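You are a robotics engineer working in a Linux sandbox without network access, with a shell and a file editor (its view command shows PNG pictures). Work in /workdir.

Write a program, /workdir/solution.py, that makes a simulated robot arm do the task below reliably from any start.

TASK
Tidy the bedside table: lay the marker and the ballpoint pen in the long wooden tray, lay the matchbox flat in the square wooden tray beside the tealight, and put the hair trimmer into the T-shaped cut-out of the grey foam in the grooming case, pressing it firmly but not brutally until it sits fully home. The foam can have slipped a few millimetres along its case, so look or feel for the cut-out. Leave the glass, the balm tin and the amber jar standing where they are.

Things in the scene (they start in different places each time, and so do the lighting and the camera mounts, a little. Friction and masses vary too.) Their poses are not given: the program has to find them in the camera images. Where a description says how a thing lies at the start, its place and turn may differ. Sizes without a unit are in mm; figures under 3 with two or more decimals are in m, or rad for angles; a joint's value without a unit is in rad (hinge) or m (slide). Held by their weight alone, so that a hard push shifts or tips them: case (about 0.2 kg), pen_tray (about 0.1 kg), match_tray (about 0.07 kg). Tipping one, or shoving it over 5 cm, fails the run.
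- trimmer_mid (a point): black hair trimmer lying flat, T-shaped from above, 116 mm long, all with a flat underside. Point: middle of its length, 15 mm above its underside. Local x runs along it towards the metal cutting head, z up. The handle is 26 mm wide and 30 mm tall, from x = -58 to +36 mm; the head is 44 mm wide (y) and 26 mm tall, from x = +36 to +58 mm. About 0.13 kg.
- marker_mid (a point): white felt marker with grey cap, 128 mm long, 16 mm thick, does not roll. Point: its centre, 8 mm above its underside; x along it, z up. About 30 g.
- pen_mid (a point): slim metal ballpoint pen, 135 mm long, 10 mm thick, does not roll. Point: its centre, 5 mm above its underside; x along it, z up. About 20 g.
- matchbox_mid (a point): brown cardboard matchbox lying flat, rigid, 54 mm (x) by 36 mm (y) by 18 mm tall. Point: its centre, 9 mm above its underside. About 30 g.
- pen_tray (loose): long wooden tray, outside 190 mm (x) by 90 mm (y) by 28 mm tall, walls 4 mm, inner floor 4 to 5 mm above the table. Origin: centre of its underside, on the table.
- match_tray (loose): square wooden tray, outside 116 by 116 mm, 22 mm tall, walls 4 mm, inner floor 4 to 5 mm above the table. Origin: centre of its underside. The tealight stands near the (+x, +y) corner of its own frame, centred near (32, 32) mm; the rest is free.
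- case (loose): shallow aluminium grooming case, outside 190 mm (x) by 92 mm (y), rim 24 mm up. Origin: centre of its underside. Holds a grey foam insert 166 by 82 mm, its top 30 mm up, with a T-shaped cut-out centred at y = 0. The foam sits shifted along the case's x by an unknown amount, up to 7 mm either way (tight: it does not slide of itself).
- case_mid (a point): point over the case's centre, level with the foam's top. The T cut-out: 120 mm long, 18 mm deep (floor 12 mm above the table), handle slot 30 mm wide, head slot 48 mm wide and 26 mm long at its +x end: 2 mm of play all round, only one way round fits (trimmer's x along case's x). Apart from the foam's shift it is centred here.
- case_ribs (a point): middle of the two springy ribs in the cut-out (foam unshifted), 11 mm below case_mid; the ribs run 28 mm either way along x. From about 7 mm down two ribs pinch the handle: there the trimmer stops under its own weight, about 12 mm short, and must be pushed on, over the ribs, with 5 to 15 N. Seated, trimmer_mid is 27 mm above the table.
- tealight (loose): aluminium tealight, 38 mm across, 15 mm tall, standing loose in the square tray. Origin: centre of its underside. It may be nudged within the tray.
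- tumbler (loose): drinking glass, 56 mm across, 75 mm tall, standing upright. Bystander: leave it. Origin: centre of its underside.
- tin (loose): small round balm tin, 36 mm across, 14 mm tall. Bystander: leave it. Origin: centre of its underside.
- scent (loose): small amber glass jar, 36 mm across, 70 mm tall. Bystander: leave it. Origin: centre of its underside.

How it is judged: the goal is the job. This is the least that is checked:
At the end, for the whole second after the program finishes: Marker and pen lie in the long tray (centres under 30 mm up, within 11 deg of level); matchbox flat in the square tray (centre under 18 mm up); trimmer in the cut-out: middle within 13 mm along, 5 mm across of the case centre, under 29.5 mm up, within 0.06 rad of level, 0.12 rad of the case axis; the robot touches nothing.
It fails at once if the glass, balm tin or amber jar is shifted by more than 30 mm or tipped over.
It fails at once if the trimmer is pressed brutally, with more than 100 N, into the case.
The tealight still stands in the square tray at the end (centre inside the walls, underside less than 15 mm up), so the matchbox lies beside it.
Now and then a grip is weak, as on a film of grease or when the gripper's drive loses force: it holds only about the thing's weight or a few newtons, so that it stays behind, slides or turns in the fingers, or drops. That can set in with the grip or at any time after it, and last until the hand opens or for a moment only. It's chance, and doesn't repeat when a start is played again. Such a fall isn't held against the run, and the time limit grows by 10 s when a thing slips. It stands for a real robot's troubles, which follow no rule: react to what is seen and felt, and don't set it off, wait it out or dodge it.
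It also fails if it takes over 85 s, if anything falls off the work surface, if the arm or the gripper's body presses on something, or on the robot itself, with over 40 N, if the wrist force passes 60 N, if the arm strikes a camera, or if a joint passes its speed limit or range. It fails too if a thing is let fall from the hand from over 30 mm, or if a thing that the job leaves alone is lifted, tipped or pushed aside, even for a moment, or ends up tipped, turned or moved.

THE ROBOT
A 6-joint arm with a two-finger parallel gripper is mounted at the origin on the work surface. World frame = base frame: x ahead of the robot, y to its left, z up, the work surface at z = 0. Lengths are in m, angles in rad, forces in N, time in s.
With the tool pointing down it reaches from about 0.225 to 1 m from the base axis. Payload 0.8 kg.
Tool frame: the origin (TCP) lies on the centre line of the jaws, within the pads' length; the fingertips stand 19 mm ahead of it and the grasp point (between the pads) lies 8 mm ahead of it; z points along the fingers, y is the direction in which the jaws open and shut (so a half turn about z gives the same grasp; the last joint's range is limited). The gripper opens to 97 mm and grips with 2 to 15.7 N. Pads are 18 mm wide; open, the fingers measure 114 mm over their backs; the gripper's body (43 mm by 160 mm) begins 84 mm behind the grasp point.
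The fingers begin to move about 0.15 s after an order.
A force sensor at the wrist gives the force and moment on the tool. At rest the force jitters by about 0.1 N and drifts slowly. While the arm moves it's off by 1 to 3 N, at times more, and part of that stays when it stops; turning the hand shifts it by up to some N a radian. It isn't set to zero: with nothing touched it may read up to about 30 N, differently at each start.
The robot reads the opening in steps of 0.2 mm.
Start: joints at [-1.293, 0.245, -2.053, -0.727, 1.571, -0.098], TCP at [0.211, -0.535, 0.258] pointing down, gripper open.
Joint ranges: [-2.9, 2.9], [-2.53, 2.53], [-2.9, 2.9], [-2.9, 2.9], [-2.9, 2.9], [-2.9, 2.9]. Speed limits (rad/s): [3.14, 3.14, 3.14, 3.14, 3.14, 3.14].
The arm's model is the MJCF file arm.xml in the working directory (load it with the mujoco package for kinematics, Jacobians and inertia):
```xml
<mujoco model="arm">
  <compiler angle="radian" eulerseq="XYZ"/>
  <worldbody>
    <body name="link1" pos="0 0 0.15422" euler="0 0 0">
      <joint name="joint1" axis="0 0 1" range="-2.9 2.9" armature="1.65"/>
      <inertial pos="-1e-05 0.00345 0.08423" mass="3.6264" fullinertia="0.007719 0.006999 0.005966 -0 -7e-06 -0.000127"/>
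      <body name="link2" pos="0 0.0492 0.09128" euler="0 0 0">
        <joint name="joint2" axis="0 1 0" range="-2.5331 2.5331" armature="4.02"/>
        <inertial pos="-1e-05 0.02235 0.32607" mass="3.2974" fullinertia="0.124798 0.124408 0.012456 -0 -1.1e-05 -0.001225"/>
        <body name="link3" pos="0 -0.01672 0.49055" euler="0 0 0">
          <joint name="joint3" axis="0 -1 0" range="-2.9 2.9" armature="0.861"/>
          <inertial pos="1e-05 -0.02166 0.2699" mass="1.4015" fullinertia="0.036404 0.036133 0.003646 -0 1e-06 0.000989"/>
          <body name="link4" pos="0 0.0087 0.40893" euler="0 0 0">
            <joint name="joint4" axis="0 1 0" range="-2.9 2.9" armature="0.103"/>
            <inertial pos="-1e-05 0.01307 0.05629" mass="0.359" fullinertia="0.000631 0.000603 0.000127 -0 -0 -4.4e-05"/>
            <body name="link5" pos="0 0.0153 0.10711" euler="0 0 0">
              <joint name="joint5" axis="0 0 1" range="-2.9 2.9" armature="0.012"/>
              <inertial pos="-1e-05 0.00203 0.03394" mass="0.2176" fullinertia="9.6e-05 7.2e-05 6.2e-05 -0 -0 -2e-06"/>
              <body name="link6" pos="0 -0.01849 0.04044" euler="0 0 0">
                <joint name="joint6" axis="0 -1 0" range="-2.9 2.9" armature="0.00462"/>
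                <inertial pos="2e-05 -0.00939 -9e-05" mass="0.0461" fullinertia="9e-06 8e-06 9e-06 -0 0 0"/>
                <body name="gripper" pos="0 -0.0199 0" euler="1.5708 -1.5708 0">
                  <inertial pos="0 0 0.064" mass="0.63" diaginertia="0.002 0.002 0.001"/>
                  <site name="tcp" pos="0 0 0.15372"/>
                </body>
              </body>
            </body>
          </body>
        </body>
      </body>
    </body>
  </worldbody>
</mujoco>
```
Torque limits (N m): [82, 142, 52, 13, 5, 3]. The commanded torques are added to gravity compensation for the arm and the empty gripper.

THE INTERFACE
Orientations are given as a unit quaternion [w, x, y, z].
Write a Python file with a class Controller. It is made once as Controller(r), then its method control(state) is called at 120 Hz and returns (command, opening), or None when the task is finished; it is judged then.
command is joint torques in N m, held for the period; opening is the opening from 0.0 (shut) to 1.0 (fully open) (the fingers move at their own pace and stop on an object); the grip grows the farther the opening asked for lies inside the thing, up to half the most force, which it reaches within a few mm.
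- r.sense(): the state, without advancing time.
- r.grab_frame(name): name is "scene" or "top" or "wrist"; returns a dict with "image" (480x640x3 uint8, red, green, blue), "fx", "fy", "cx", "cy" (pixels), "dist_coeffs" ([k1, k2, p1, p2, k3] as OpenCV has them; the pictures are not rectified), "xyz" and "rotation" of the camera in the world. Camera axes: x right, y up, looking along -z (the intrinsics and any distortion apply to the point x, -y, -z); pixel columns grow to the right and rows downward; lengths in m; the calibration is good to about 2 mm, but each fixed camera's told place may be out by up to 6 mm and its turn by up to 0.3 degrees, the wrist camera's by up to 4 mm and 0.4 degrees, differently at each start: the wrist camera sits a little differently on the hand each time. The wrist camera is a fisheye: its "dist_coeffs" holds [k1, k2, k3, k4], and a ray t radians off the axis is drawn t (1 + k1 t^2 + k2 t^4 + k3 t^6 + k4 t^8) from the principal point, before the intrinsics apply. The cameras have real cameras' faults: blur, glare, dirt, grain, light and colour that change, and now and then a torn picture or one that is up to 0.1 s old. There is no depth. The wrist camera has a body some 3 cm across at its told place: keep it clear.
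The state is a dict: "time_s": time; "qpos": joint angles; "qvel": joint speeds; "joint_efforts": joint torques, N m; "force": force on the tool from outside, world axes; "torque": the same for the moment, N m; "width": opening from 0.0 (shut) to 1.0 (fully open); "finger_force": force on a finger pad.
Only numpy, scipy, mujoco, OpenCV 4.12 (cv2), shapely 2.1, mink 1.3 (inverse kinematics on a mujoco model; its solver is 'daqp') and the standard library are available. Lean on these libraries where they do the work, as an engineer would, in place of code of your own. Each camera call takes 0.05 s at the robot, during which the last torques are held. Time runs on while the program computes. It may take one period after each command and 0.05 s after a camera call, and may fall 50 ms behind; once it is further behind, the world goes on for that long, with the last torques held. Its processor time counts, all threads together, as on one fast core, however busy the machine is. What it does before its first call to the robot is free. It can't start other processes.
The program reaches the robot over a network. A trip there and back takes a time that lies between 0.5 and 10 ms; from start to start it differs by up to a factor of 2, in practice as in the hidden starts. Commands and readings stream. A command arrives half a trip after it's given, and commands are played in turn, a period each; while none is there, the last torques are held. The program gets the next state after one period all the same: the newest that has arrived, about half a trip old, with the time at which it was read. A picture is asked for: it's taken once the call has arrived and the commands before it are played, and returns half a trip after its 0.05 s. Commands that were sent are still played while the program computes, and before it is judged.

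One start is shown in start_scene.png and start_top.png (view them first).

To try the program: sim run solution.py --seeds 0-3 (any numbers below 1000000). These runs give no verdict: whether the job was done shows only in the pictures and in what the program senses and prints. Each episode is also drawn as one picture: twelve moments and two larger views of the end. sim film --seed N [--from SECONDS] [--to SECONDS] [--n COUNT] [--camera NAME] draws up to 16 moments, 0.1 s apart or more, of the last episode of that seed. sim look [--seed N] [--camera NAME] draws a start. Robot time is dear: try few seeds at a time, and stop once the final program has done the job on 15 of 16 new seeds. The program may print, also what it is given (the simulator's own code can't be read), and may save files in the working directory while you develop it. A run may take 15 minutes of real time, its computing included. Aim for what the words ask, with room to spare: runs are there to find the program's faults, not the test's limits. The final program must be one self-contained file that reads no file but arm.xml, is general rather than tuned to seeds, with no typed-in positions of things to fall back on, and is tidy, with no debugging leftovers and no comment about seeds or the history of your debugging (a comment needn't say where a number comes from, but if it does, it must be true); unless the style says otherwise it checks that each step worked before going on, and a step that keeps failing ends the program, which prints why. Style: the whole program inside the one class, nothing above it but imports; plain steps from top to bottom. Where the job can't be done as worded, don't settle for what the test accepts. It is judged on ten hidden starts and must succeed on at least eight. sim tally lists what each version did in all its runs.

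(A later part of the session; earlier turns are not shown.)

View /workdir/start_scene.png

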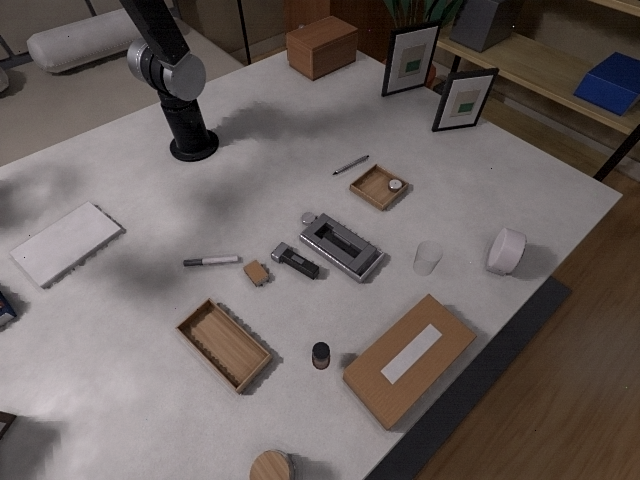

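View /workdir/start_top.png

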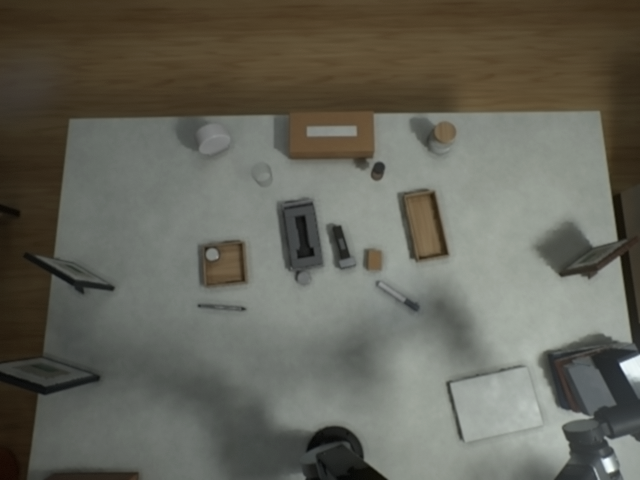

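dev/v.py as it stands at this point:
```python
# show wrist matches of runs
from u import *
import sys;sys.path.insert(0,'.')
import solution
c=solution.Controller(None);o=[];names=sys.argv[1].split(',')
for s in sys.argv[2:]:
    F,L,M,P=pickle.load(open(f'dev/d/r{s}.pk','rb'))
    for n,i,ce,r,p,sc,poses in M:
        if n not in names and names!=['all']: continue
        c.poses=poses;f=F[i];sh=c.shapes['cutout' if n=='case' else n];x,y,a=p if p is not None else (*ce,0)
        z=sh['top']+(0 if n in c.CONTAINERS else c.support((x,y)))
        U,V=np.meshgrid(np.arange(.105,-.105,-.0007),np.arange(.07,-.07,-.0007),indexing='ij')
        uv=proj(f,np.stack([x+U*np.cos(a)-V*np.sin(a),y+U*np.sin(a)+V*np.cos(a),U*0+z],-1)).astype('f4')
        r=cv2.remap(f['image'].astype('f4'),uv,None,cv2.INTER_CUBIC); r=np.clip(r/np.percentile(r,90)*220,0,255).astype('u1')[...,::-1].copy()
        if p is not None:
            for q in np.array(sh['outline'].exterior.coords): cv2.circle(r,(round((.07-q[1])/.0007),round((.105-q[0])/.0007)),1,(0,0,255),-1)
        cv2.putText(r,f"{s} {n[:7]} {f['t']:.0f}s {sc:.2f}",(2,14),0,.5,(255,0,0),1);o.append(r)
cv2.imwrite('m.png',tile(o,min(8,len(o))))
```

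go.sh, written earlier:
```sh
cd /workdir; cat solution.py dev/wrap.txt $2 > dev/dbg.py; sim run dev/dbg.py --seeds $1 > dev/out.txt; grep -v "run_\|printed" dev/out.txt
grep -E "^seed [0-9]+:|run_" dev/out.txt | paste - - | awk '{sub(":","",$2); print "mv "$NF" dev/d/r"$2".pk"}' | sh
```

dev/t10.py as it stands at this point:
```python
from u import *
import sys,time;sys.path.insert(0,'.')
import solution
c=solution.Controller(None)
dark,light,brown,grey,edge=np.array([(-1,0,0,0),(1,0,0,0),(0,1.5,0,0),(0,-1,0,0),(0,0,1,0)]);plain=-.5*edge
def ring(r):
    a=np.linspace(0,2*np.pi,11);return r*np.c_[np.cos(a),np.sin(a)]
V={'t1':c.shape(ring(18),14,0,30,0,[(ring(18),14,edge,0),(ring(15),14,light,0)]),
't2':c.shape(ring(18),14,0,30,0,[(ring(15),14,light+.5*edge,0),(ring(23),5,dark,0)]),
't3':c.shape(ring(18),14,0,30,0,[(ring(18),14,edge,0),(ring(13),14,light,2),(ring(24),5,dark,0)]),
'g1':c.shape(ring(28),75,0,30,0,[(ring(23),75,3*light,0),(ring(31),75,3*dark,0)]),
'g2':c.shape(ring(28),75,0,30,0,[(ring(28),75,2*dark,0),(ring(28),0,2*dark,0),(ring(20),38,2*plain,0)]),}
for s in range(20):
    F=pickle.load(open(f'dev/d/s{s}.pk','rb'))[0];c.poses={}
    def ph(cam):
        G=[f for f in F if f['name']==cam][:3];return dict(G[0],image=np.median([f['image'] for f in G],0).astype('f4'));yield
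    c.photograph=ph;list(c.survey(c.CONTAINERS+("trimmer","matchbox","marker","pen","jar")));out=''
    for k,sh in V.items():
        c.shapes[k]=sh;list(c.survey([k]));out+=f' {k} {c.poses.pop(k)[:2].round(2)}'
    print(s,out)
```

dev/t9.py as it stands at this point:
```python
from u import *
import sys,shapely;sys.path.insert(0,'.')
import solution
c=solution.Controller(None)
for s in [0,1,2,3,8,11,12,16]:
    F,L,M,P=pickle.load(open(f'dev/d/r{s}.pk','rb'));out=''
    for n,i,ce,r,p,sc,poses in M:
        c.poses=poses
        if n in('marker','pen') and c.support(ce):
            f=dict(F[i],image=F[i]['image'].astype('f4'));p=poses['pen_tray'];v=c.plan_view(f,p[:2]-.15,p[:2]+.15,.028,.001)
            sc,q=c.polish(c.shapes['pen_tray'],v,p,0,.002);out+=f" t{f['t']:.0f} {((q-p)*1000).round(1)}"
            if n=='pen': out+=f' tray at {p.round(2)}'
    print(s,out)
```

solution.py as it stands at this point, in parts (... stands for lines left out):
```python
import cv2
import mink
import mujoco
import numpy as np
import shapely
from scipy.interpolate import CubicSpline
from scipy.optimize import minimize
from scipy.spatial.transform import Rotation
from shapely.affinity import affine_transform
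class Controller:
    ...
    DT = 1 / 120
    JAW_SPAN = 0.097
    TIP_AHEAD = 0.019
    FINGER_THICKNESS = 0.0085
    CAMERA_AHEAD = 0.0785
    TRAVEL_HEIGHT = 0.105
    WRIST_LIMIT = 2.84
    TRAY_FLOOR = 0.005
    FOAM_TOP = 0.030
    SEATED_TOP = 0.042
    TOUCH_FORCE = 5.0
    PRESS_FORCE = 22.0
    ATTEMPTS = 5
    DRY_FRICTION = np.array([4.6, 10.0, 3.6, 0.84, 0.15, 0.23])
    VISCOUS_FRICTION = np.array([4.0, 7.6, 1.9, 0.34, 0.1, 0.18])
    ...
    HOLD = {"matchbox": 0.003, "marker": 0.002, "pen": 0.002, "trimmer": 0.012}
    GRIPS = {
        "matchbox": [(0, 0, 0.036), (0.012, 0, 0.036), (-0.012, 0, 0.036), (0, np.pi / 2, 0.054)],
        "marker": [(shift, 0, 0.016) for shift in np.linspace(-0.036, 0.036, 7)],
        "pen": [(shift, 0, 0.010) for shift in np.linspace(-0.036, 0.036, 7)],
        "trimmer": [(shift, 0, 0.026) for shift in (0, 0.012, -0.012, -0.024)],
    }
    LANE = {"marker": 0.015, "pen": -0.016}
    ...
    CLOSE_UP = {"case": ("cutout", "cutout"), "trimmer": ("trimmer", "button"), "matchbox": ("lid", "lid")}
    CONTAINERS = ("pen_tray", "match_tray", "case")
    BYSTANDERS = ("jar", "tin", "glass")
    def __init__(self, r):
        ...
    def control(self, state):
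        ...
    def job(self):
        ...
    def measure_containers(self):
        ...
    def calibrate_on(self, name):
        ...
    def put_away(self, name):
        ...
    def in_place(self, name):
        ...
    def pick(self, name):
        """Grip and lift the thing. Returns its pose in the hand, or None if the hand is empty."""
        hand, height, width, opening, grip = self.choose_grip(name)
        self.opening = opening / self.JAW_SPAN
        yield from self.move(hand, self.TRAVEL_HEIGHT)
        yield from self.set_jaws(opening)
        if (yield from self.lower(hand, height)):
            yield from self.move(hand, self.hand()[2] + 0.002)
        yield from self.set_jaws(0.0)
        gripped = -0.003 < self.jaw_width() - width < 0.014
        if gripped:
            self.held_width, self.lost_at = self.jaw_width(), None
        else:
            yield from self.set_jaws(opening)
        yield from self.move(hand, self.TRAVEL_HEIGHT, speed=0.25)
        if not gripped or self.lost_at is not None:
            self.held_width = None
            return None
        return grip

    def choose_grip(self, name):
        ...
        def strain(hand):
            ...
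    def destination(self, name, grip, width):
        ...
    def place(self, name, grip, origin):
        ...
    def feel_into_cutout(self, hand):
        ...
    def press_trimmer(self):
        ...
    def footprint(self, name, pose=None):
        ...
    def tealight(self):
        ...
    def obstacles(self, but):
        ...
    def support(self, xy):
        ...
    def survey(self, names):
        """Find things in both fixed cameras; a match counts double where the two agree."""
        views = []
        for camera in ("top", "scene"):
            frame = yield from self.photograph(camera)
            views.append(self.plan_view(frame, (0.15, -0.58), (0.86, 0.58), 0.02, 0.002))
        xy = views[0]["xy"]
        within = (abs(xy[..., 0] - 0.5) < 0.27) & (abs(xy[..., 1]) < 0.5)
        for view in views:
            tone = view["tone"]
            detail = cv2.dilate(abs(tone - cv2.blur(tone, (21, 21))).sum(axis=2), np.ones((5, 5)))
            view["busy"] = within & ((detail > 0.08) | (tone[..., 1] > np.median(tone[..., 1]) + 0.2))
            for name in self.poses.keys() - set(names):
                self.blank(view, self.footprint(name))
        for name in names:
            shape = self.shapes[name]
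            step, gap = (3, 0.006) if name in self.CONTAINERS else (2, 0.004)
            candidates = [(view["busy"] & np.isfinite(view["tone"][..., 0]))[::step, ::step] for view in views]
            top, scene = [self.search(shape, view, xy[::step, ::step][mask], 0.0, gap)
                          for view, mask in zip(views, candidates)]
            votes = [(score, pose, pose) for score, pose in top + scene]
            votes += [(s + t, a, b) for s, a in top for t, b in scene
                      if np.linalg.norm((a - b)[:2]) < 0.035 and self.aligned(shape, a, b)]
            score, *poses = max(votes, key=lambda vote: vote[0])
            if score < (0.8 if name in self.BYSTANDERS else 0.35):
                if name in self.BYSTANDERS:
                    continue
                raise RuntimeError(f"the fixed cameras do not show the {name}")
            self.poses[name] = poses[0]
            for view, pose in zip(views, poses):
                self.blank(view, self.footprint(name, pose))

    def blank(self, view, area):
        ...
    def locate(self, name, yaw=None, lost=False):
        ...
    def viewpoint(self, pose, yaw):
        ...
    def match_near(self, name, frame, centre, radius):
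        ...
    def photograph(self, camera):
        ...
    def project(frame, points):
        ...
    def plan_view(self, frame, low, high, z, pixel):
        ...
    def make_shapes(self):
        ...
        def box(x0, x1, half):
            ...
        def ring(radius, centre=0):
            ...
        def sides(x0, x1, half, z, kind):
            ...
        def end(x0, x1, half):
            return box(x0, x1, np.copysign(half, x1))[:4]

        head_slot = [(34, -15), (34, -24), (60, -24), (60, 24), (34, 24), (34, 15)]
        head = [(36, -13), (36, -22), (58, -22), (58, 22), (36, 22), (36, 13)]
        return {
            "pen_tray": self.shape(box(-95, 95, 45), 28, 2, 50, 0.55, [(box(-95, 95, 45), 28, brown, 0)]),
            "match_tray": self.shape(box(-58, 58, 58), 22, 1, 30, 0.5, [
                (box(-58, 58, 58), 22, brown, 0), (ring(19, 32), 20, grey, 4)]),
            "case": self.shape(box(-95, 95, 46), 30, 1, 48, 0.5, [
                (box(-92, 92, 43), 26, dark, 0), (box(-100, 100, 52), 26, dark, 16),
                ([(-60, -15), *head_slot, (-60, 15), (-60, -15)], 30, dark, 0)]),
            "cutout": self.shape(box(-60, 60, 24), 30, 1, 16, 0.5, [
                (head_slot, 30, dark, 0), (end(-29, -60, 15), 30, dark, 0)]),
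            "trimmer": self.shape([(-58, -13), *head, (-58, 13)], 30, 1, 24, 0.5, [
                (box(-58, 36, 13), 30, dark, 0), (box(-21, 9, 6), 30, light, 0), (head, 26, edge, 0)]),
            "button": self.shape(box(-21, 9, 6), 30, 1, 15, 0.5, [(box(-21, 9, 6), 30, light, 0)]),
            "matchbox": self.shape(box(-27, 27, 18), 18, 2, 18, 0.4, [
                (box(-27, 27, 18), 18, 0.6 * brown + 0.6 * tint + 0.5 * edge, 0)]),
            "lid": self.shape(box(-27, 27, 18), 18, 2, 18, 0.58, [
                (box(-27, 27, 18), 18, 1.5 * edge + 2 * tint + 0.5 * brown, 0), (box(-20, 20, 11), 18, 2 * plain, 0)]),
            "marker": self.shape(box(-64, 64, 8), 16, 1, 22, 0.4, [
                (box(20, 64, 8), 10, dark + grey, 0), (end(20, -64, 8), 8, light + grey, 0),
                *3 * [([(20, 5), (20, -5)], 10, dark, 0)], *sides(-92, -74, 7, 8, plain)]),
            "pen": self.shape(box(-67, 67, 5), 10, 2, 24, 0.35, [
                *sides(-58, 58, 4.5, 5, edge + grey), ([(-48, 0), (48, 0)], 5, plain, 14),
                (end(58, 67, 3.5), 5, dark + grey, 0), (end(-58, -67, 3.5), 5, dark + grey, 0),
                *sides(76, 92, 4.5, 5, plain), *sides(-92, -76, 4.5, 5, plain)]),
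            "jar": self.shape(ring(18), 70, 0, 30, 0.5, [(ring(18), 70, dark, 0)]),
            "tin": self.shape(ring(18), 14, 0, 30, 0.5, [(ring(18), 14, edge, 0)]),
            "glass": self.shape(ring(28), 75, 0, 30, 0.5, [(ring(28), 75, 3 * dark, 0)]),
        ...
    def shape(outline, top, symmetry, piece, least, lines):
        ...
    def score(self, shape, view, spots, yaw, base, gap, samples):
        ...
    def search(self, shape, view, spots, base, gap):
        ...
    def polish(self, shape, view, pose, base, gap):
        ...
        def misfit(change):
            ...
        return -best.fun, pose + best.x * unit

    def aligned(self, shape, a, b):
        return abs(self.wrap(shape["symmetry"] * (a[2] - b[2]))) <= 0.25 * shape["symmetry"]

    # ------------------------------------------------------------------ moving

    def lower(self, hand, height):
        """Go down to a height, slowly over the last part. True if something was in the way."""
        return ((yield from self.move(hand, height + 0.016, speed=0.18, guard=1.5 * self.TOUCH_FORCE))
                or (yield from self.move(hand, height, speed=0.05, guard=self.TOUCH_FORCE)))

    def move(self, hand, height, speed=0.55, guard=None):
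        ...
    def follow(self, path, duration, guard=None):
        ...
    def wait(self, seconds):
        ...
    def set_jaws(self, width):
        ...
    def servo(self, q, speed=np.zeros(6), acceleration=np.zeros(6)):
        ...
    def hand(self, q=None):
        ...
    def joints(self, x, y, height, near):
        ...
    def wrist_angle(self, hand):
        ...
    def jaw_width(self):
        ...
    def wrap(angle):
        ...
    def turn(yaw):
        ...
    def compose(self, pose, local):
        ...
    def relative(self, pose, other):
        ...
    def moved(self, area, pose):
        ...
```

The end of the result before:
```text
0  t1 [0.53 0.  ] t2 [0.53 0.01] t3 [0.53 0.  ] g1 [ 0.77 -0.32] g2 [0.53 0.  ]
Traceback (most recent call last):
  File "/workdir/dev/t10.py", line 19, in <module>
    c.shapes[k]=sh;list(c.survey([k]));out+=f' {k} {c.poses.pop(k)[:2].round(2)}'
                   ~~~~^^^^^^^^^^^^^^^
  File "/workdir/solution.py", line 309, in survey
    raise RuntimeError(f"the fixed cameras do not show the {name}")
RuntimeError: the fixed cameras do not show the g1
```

```bash
cd /workdir; python - <<'E'
s=open('dev/t10.py').read()
s=s.replace("c.shapes[k]=sh;list(c.survey([k]));out+=f' {k} {c.poses.pop(k)[:2].round(2)}'","""c.shapes[k]=sh
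        try: list(c.survey([k]));out+=f' {k} {(c.poses.get if k=="t3" else c.poses.pop)(k)[:2].round(2)}'
        except RuntimeError: out+=f' {k} none'""")
open('dev/t10.py','w').write(s)
E
OMP_NUM_THREADS=1 python dev/t10.py
```

```text
0  t1 [0.53 0.  ] t2 [0.53 0.01] t3 [0.53 0.  ] g1 [ 0.77 -0.32] g2 [ 0.75 -0.35]
1  t1 [0.5 0. ] t2 [0.5  0.01] t3 [0.5 0. ] g1 [ 0.23 -0.36] g2 [ 0.23 -0.47]
2  t1 [ 0.64 -0.22] t2 [0.54 0.12] t3 [ 0.77 -0.4 ] g1 [ 0.77 -0.36] g2 [0.54 0.12]
3  t1 [ 0.6  -0.15] t2 [ 0.49 -0.06] t3 [ 0.49 -0.07] g1 [0.61 0.09] g2 [ 0.48 -0.57]
4  t1 [ 0.56 -0.23] t2 none t3 [ 0.72 -0.16] g1 [0.73 0.15] g2 [0.74 0.15]
5  t1 [ 0.6  -0.31] t2 [ 0.55 -0.02] t3 [ 0.56 -0.02] g1 [0.72 0.24] g2 [ 0.77 -0.19]
6  t1 [ 0.6 -0. ] t2 [ 0.48 -0.11] t3 [ 0.48 -0.11] g1 [0.75 0.19] g2 none
7  t1 [ 0.53 -0.1 ] t2 [ 0.77 -0.14] t3 [ 0.76 -0.13] g1 [0.72 0.18] g2 [0.73 0.19]
8  t1 [0.55 0.03] t2 [0.55 0.03] t3 [0.55 0.03] g1 [ 0.77 -0.35] g2 [ 0.76 -0.31]
9  t1 none t2 none t3 [ 0.42 -0.06] g1 [0.7 0.2] g2 [ 0.76 -0.18]
10  t1 [0.51 0.02] t2 [0.51 0.02] t3 [ 0.75 -0.15] g1 [0.72 0.19] g2 [0.48 0.14]
11  t1 [0.58 0.05] t2 [0.58 0.06] t3 [0.58 0.06] g1 [ 0.75 -0.3 ] g2 [ 0.69 -0.11]
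12  t1 [ 0.36 -0.23] t2 [0.53 0.01] t3 [0.53 0.01] g1 none g2 [ 0.23 -0.43]
13  t1 none t2 [ 0.44 -0.01] t3 [ 0.44 -0.01] g1 [0.7 0.2] g2 [ 0.75 -0.12]
14  t1 [ 0.74 -0.35] t2 [ 0.5 -0.1] t3 [ 0.5 -0.1] g1 [0.69 0.22] g2 [0.77 0.36]
15  t1 [ 0.57 -0.06] t2 [ 0.57 -0.06] t3 [ 0.57 -0.06] g1 [0.69 0.19] g2 [ 0.77 -0.11]
16  t1 [ 0.59 -0.02] t2 [ 0.56 -0.01] t3 [ 0.56 -0.01] g1 [ 0.71 -0.22] g2 [ 0.74 -0.17]
17  t1 [ 0.48 -0.05] t2 [ 0.48 -0.05] t3 [ 0.47 -0.04] g1 [0.7  0.23] g2 [ 0.78 -0.31]
18  t1 [ 0.24 -0.5 ] t2 [0.54 0.  ] t3 [0.54 0.  ] g1 [0.66 0.24] g2 [ 0.75 -0.16]
19  t1 [0.5  0.02] t2 [0.5  0.02] t3 [0.5  0.02] g1 [0.66 0.18] g2 [ 0.73 -0.15]
```

```bash
cd /workdir; python - <<'E'
s=open('solution.py').read()
def rep(a,b):
    global s
    assert s.count(a)==1,a
    s=s.replace(a,b)
rep("[(ring(18), 14, edge, 0)]","[(ring(15), 14, light + 0.5 * edge, 0), (ring(23), 5, dark, 0)]")
rep("[(ring(28), 75, 3 * dark, 0)]","[(ring(23), 75, 3 * light, 0), (ring(31), 75, 3 * dark, 0)]")
rep("if score < (0.8 if name in self.BYSTANDERS else 0.35):","if score < 0.35:")
rep("-0.003 < self.jaw_width() - width < 0.014",'-0.003 < self.jaw_width() - width < (0.014 if name == "trimmer" else 0.003)')
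open('solution.py','w').write(s)
w=open('dev/wrap.txt').read()
w=w.replace("    def lower(","""    def place(s,name,grip,origin):
        print(f"  {s.state['time_s']:.1f} holding {s.held_width*1000:.1f}"); return (yield from super().place(name,grip,origin))
    def lower(""")
open('dev/wrap.txt','w').write(w)
E
python -c "
import pickle,numpy as np
for s in [0,1,2,8,11]: print(np.unique(pickle.load(open(f'dev/d/r{s}.pk','rb'))[1][:,-1].round(4)))"
sh dev/go.sh 3,16,13,14,18,7 | grep -v "drawn\|grip.*h0.00[23] \|grip trimmer h0.012"
```

```text
[0.     0.0098 0.0155 0.0262 0.036 ]
[0.     0.0098 0.0155 0.026  0.036 ]
[0.     0.0098 0.0155 0.0262 0.036 ]
[0.     0.0098 0.0155 0.0262 0.036 ]
[0.     0.0098 0.0155 0.0262 0.036 ]
seed 3: ran (49.45 s, 2.31 s of it while the program computed)
  peaks (forces smoothed over 0.04 s; joint_speed as a share of its limit): {'wrist_N': 21.62, 'joint_speed': 0.75}
      4.5 see match_tray r0.035 0.76 [ 1.3 -2.8] 
      6.4 see match_tray r0.035 0.77 [0.5 1.5] 
      7.2 see pen_tray r0.035 0.78 [ 2.1 -0.5] 
      8.4 see case r0.035 0.84 [-2.  -1.6] 
      10.0 see matchbox r0.035 0.98 [-0.3  3.2] 
      12.8 holding 36.0
      17.0 see matchbox r0.035 0.76 [ 0.4 -1.3] 
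    matchbox put away at 17.0 s
      17.9 see marker r0.035 0.66 [-1.8  5.1] 
      20.8 holding 15.5
      24.3 see marker r0.035 0.77 [ 0.  -0.3] 
    marker put away at 24.3 s
      25.4 see pen r0.035 0.70 [2.  2.5] 
      28.2 holding 9.8
      31.9 see pen r0.035 0.61 [ 2.2 -0.4] 
    pen put away at 31.9 s
      33.1 see trimmer r0.035 0.77 [0.4 4. ] [  187.9   576.8 -2557.9]
      38.0 holding 26.0
      40.9 see case r0.035 0.83 [-1.7  0.4] 
      45.0 see trimmer r0.035 0.67 [-0.3 -0.5] [-0.4  0.4  6.5]
    the trimmer's top is at 42.0 mm (seated: 42 mm)
    trimmer put away at 48.1 s
    cam [0.8 0.5]
seed 16: ran (47.57 s, 2.41 s of it while the program computed)
  peaks (forces smoothed over 0.04 s; joint_speed as a share of its limit): {'wrist_N': 20.73, 'joint_speed': 0.75}
      4.2 see match_tray r0.035 0.74 [3.3 1.1] 
      6.1 see match_tray r0.035 0.74 [-2.4 -0.5] 
      7.3 see case r0.035 0.79 [5.5 0. ] 
      8.5 see pen_tray r0.035 0.76 [2.5 5.1] 
      9.4 see matchbox r0.035 0.96 [3.4 6.3] 
      12.2 holding 36.0
      16.4 see matchbox r0.035 0.83 [-0.8  0.2] 
    matchbox put away at 16.4 s
      18.5 see marker r0.035 0.65 [0.5 4.6] 
      21.4 holding 15.5
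      25.0 see marker r0.035 0.76 [-0.2  0.1] 
    marker put away at 25.0 s
      26.7 see pen r0.035 0.50 [0.4 0.5] 
      29.6 holding 9.8
      33.7 see pen r0.035 0.65 [0.4 0.7] 
    pen put away at 33.7 s
      35.0 see trimmer r0.035 0.74 [-0.8  5.8] [ 135.2  107.8 -525.6]
      37.7 holding 26.0
      39.2 see case r0.035 0.78 [-1.5  0. ] 
      41.7 touch at 33.9 for 33.0
      43.2 see trimmer r0.035 0.66 [0.3 0.2] [ -1.1  -0.2 -23.6]
    the trimmer's top is at 42.0 mm (seated: 42 mm)
    trimmer put away at 46.3 s
    cam [-1.4  0.7]
seed 13: ran (49.08 s, 2.42 s of it while the program computed)
  peaks (forces smoothed over 0.04 s; joint_speed as a share of its limit): {'wrist_N': 20.49, 'joint_speed': 0.75}
      4.3 see case r0.035 0.83 [-2.2 -4.2] 
      6.2 see case r0.035 0.82 [ 3.1 -1.1] 
      7.5 see pen_tray r0.035 0.79 [-3.7 -5.9] 
      8.7 see match_tray r0.035 0.77 [-3.5 -2.5] 
      9.5 see matchbox r0.035 0.98 [-1.4  4.5] 
      12.3 holding 36.0
      15.7 see matchbox r0.035 0.80 [-0.8  0.3] 
    matchbox put away at 15.7 s
      17.0 see marker r0.035 0.64 [-0.8 -0. ] 
      19.9 holding 15.5
      23.7 see marker r0.035 0.78 [ 0.2 -0.2] 
    marker put away at 23.7 s
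      25.1 see pen r0.035 0.57 [-0.2 -1.6] 
      27.9 holding 9.8
      31.6 see pen r0.035 0.67 [0.2 0.1] 
    pen put away at 31.6 s
      33.0 see trimmer r0.035 0.73 [-1.8 -1.7] [  47.2 -190.6 1569. ]
      37.9 holding 26.0
      40.7 see case r0.035 0.82 [ 0.1 -0.1] 
      43.2 touch at 33.9 for 33.0
      44.7 see trimmer r0.035 0.70 [-0.5  0.2] [ -0.1   0.2 -14.8]
    the trimmer's top is at 42.0 mm (seated: 42 mm)
    trimmer put away at 47.8 s
    cam [ 1.1 -1.8]
seed 14: ran (50.21 s, 3.25 s of it while the program computed)
  peaks (forces smoothed over 0.04 s; joint_speed as a share of its limit): {'wrist_N': 20.79, 'joint_speed': 0.75}
      5.1 see pen_tray r0.035 0.75 [  0.7 -11.7] 
      7.0 see pen_tray r0.035 0.75 [-0.7 -1.5] 
      8.0 see case r0.035 0.79 [ 4.3 -9.9] 
      9.6 see match_tray r0.035 0.74 [ 5.2 -4.8] 
      11.3 see matchbox r0.035 0.92 [-1.7  0.9] 
      14.2 holding 36.2
      17.6 see matchbox r0.035 0.82 [-0.4 -0.5] 
    matchbox put away at 17.6 s
      19.4 see marker r0.035 0.61 [-2.5  6.8] 
      22.2 holding 15.5
      25.9 see marker r0.035 0.76 [-0.   0.4] 
    marker put away at 25.9 s
      27.0 see pen r0.035 0.60 [-1.3  2.4] 
      29.9 holding 9.8
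      33.7 see pen r0.035 0.74 [1.2 3. ] 
    pen put away at 33.7 s
      35.4 see trimmer r0.035 0.73 [-1.8  4. ] [  195.4  -429.8 -1543.2]
      40.3 holding 26.0
      41.6 see case r0.035 0.80 [1.7 0.1] 
      44.3 touch at 34.0 for 33.0
      45.8 see trimmer r0.035 0.65 [-0.   0.3] [-0.8 -0.1 -7.1]
    the trimmer's top is at 42.0 mm (seated: 42 mm)
    trimmer put away at 48.9 s
    cam [-1.  -0.5]
seed 18: ran (54.0 s, 2.62 s of it while the program computed)
  peaks (forces smoothed over 0.04 s; joint_speed as a share of its limit): {'wrist_N': 21.55, 'joint_speed': 0.75}
      4.6 see pen_tray r0.035 0.68 [-1.4 -9.5] 
      6.6 see pen_tray r0.035 0.70 [-1.1 -1.7] 
      7.9 see match_tray r0.035 0.71 [-0.2 -3.7] 
      9.1 see case r0.035 0.83 [-2.7 -3.4] 
      10.5 see matchbox r0.035 0.97 [0.3 0.4] 
      13.3 holding 36.2
      16.8 see matchbox r0.035 0.94 [-0.  -0.5] 
    matchbox put away at 16.8 s
      18.0 see marker r0.035 0.60 [-0.1  1. ] 
      20.9 holding 15.5
      24.7 see marker r0.035 0.70 [0.2 2.5] 
      grip marker h0.007 open0.028 [ 0.     0.    -3.142] j6 -0.52
      27.4 holding 15.5
      30.6 see marker r0.035 0.69 [-0.5  2.1] 
    marker put away at 30.6 s
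      31.8 see pen r0.035 0.70 [0.8 0.2] 
      34.6 holding 9.8
      38.5 see pen r0.035 0.65 [4.7 4.4] 
    pen put away at 38.5 s
      40.0 see trimmer r0.035 0.73 [-1.7  1.2] [  167.6   204.8 -1964.4]
      42.7 holding 26.0
      43.7 see case r0.035 0.75 [-1.7  0.4] 
      49.5 see trimmer r0.035 0.66 [-0.8 -0.1] [ 0.1 -0.3 -1.6]
    the trimmer's top is at 42.0 mm (seated: 42 mm)
    trimmer put away at 52.7 s
    cam [-1.3 -0.4]
seed 7: ran (51.2 s, 2.24 s of it while the program computed)
  peaks (forces smoothed over 0.04 s; joint_speed as a share of its limit): {'wrist_N': 18.66, 'joint_speed': 0.75}
      4.2 see case r0.035 0.79 [ 2.8 -2.7] 
      6.1 see case r0.035 0.79 [-1.6  2.5] 
      7.3 see pen_tray r0.035 0.78 [ 4.5 -1.7] 
      8.5 see match_tray r0.035 0.77 [4.6 1.1] 
      10.0 see matchbox r0.035 0.95 [-2.   1.8] 
      12.8 holding 36.2
      17.0 see matchbox r0.035 0.83 [-1.5 -0.8] 
    matchbox put away at 17.0 s
      19.4 see marker r0.035 0.56 [-2.   3.4] 
      24.4 holding 15.5
      28.7 see marker r0.035 0.78 [-0.  -0.4] 
    marker put away at 28.7 s
      29.6 see pen r0.035 0.62 [0.1 0.7] 
      32.5 holding 9.8
      35.9 see pen r0.035 0.63 [-1.  -0.2] 
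    pen put away at 35.9 s
      36.8 see trimmer r0.035 0.72 [-3.9 -0.2] [  -26.4  -192.7 -2315.2]
      41.8 holding 26.0
      42.9 see case r0.035 0.78 [-2.   0.3] 
      45.4 touch at 33.9 for 33.0
      46.8 see trimmer r0.035 0.63 [ 0.  -0.3] [-0.8  0.6 -3.5]
    the trimmer's top is at 42.0 mm (seated: 42 mm)
    trimmer put away at 49.9 s
    cam [0.2 1.9]
6 run
mv: cannot stat 'dev/d/run_1799219353.3058.pk': No such file or directory
mv: cannot stat 'dev/d/run_1799219353.3059.pk': No such file or directory
```

```bash
cd /workdir; sed -i "s/run_{time.time():.4f}.pk/run_{os.urandom(4).hex()}.pk/; s/import pickle, time/import pickle, os/" dev/wrap.txt; ls dev/d/r[0-9]*; python dev/v.py marker,pen 18 7 13 14
```

View /workdir/m.png

```text
dev/d/r0.pk
dev/d/r1.pk
dev/d/r11.pk
dev/d/r12.pk
dev/d/r16.pk
dev/d/r18.pk
dev/d/r2.pk
dev/d/r3.pk
dev/d/r7.pk
dev/d/r8.pk
Traceback (most recent call last):
  File "/workdir/dev/v.py", line 7, in <module>
    F,L,M,P=pickle.load(open(f'dev/d/r{s}.pk','rb'))
                        ~~~~^^^^^^^^^^^^^^^^^^^^^^^
FileNotFoundError: [Errno 2] No such file or directory: 'dev/d/r13.pk'
```

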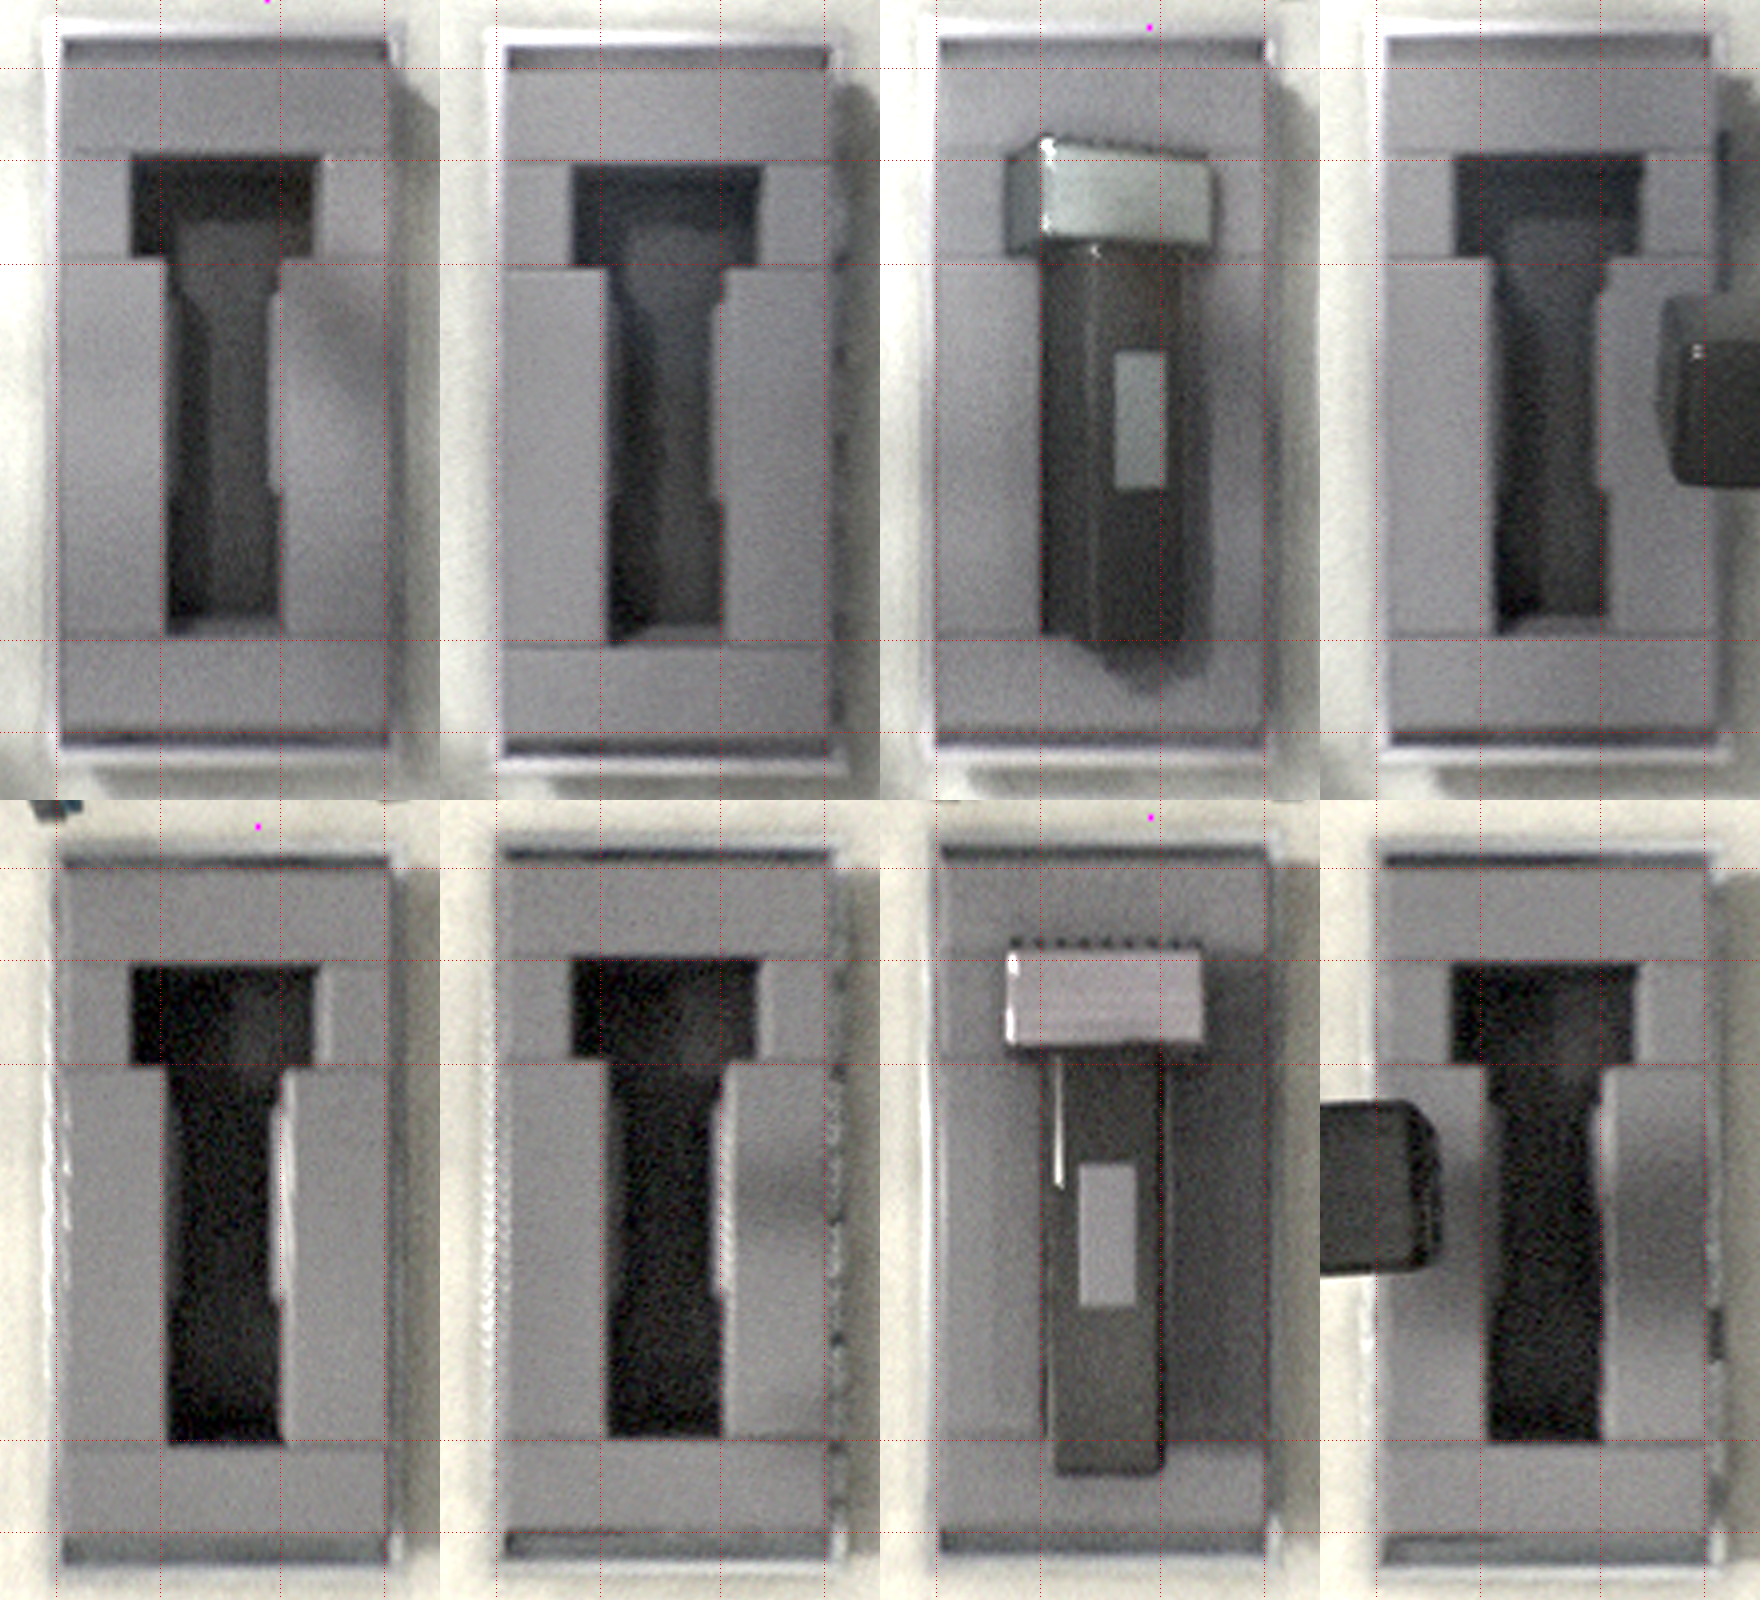

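```bash
cd /workdir; python dev/v.py marker,pen 18 7 3 16
```

View /workdir/m.png

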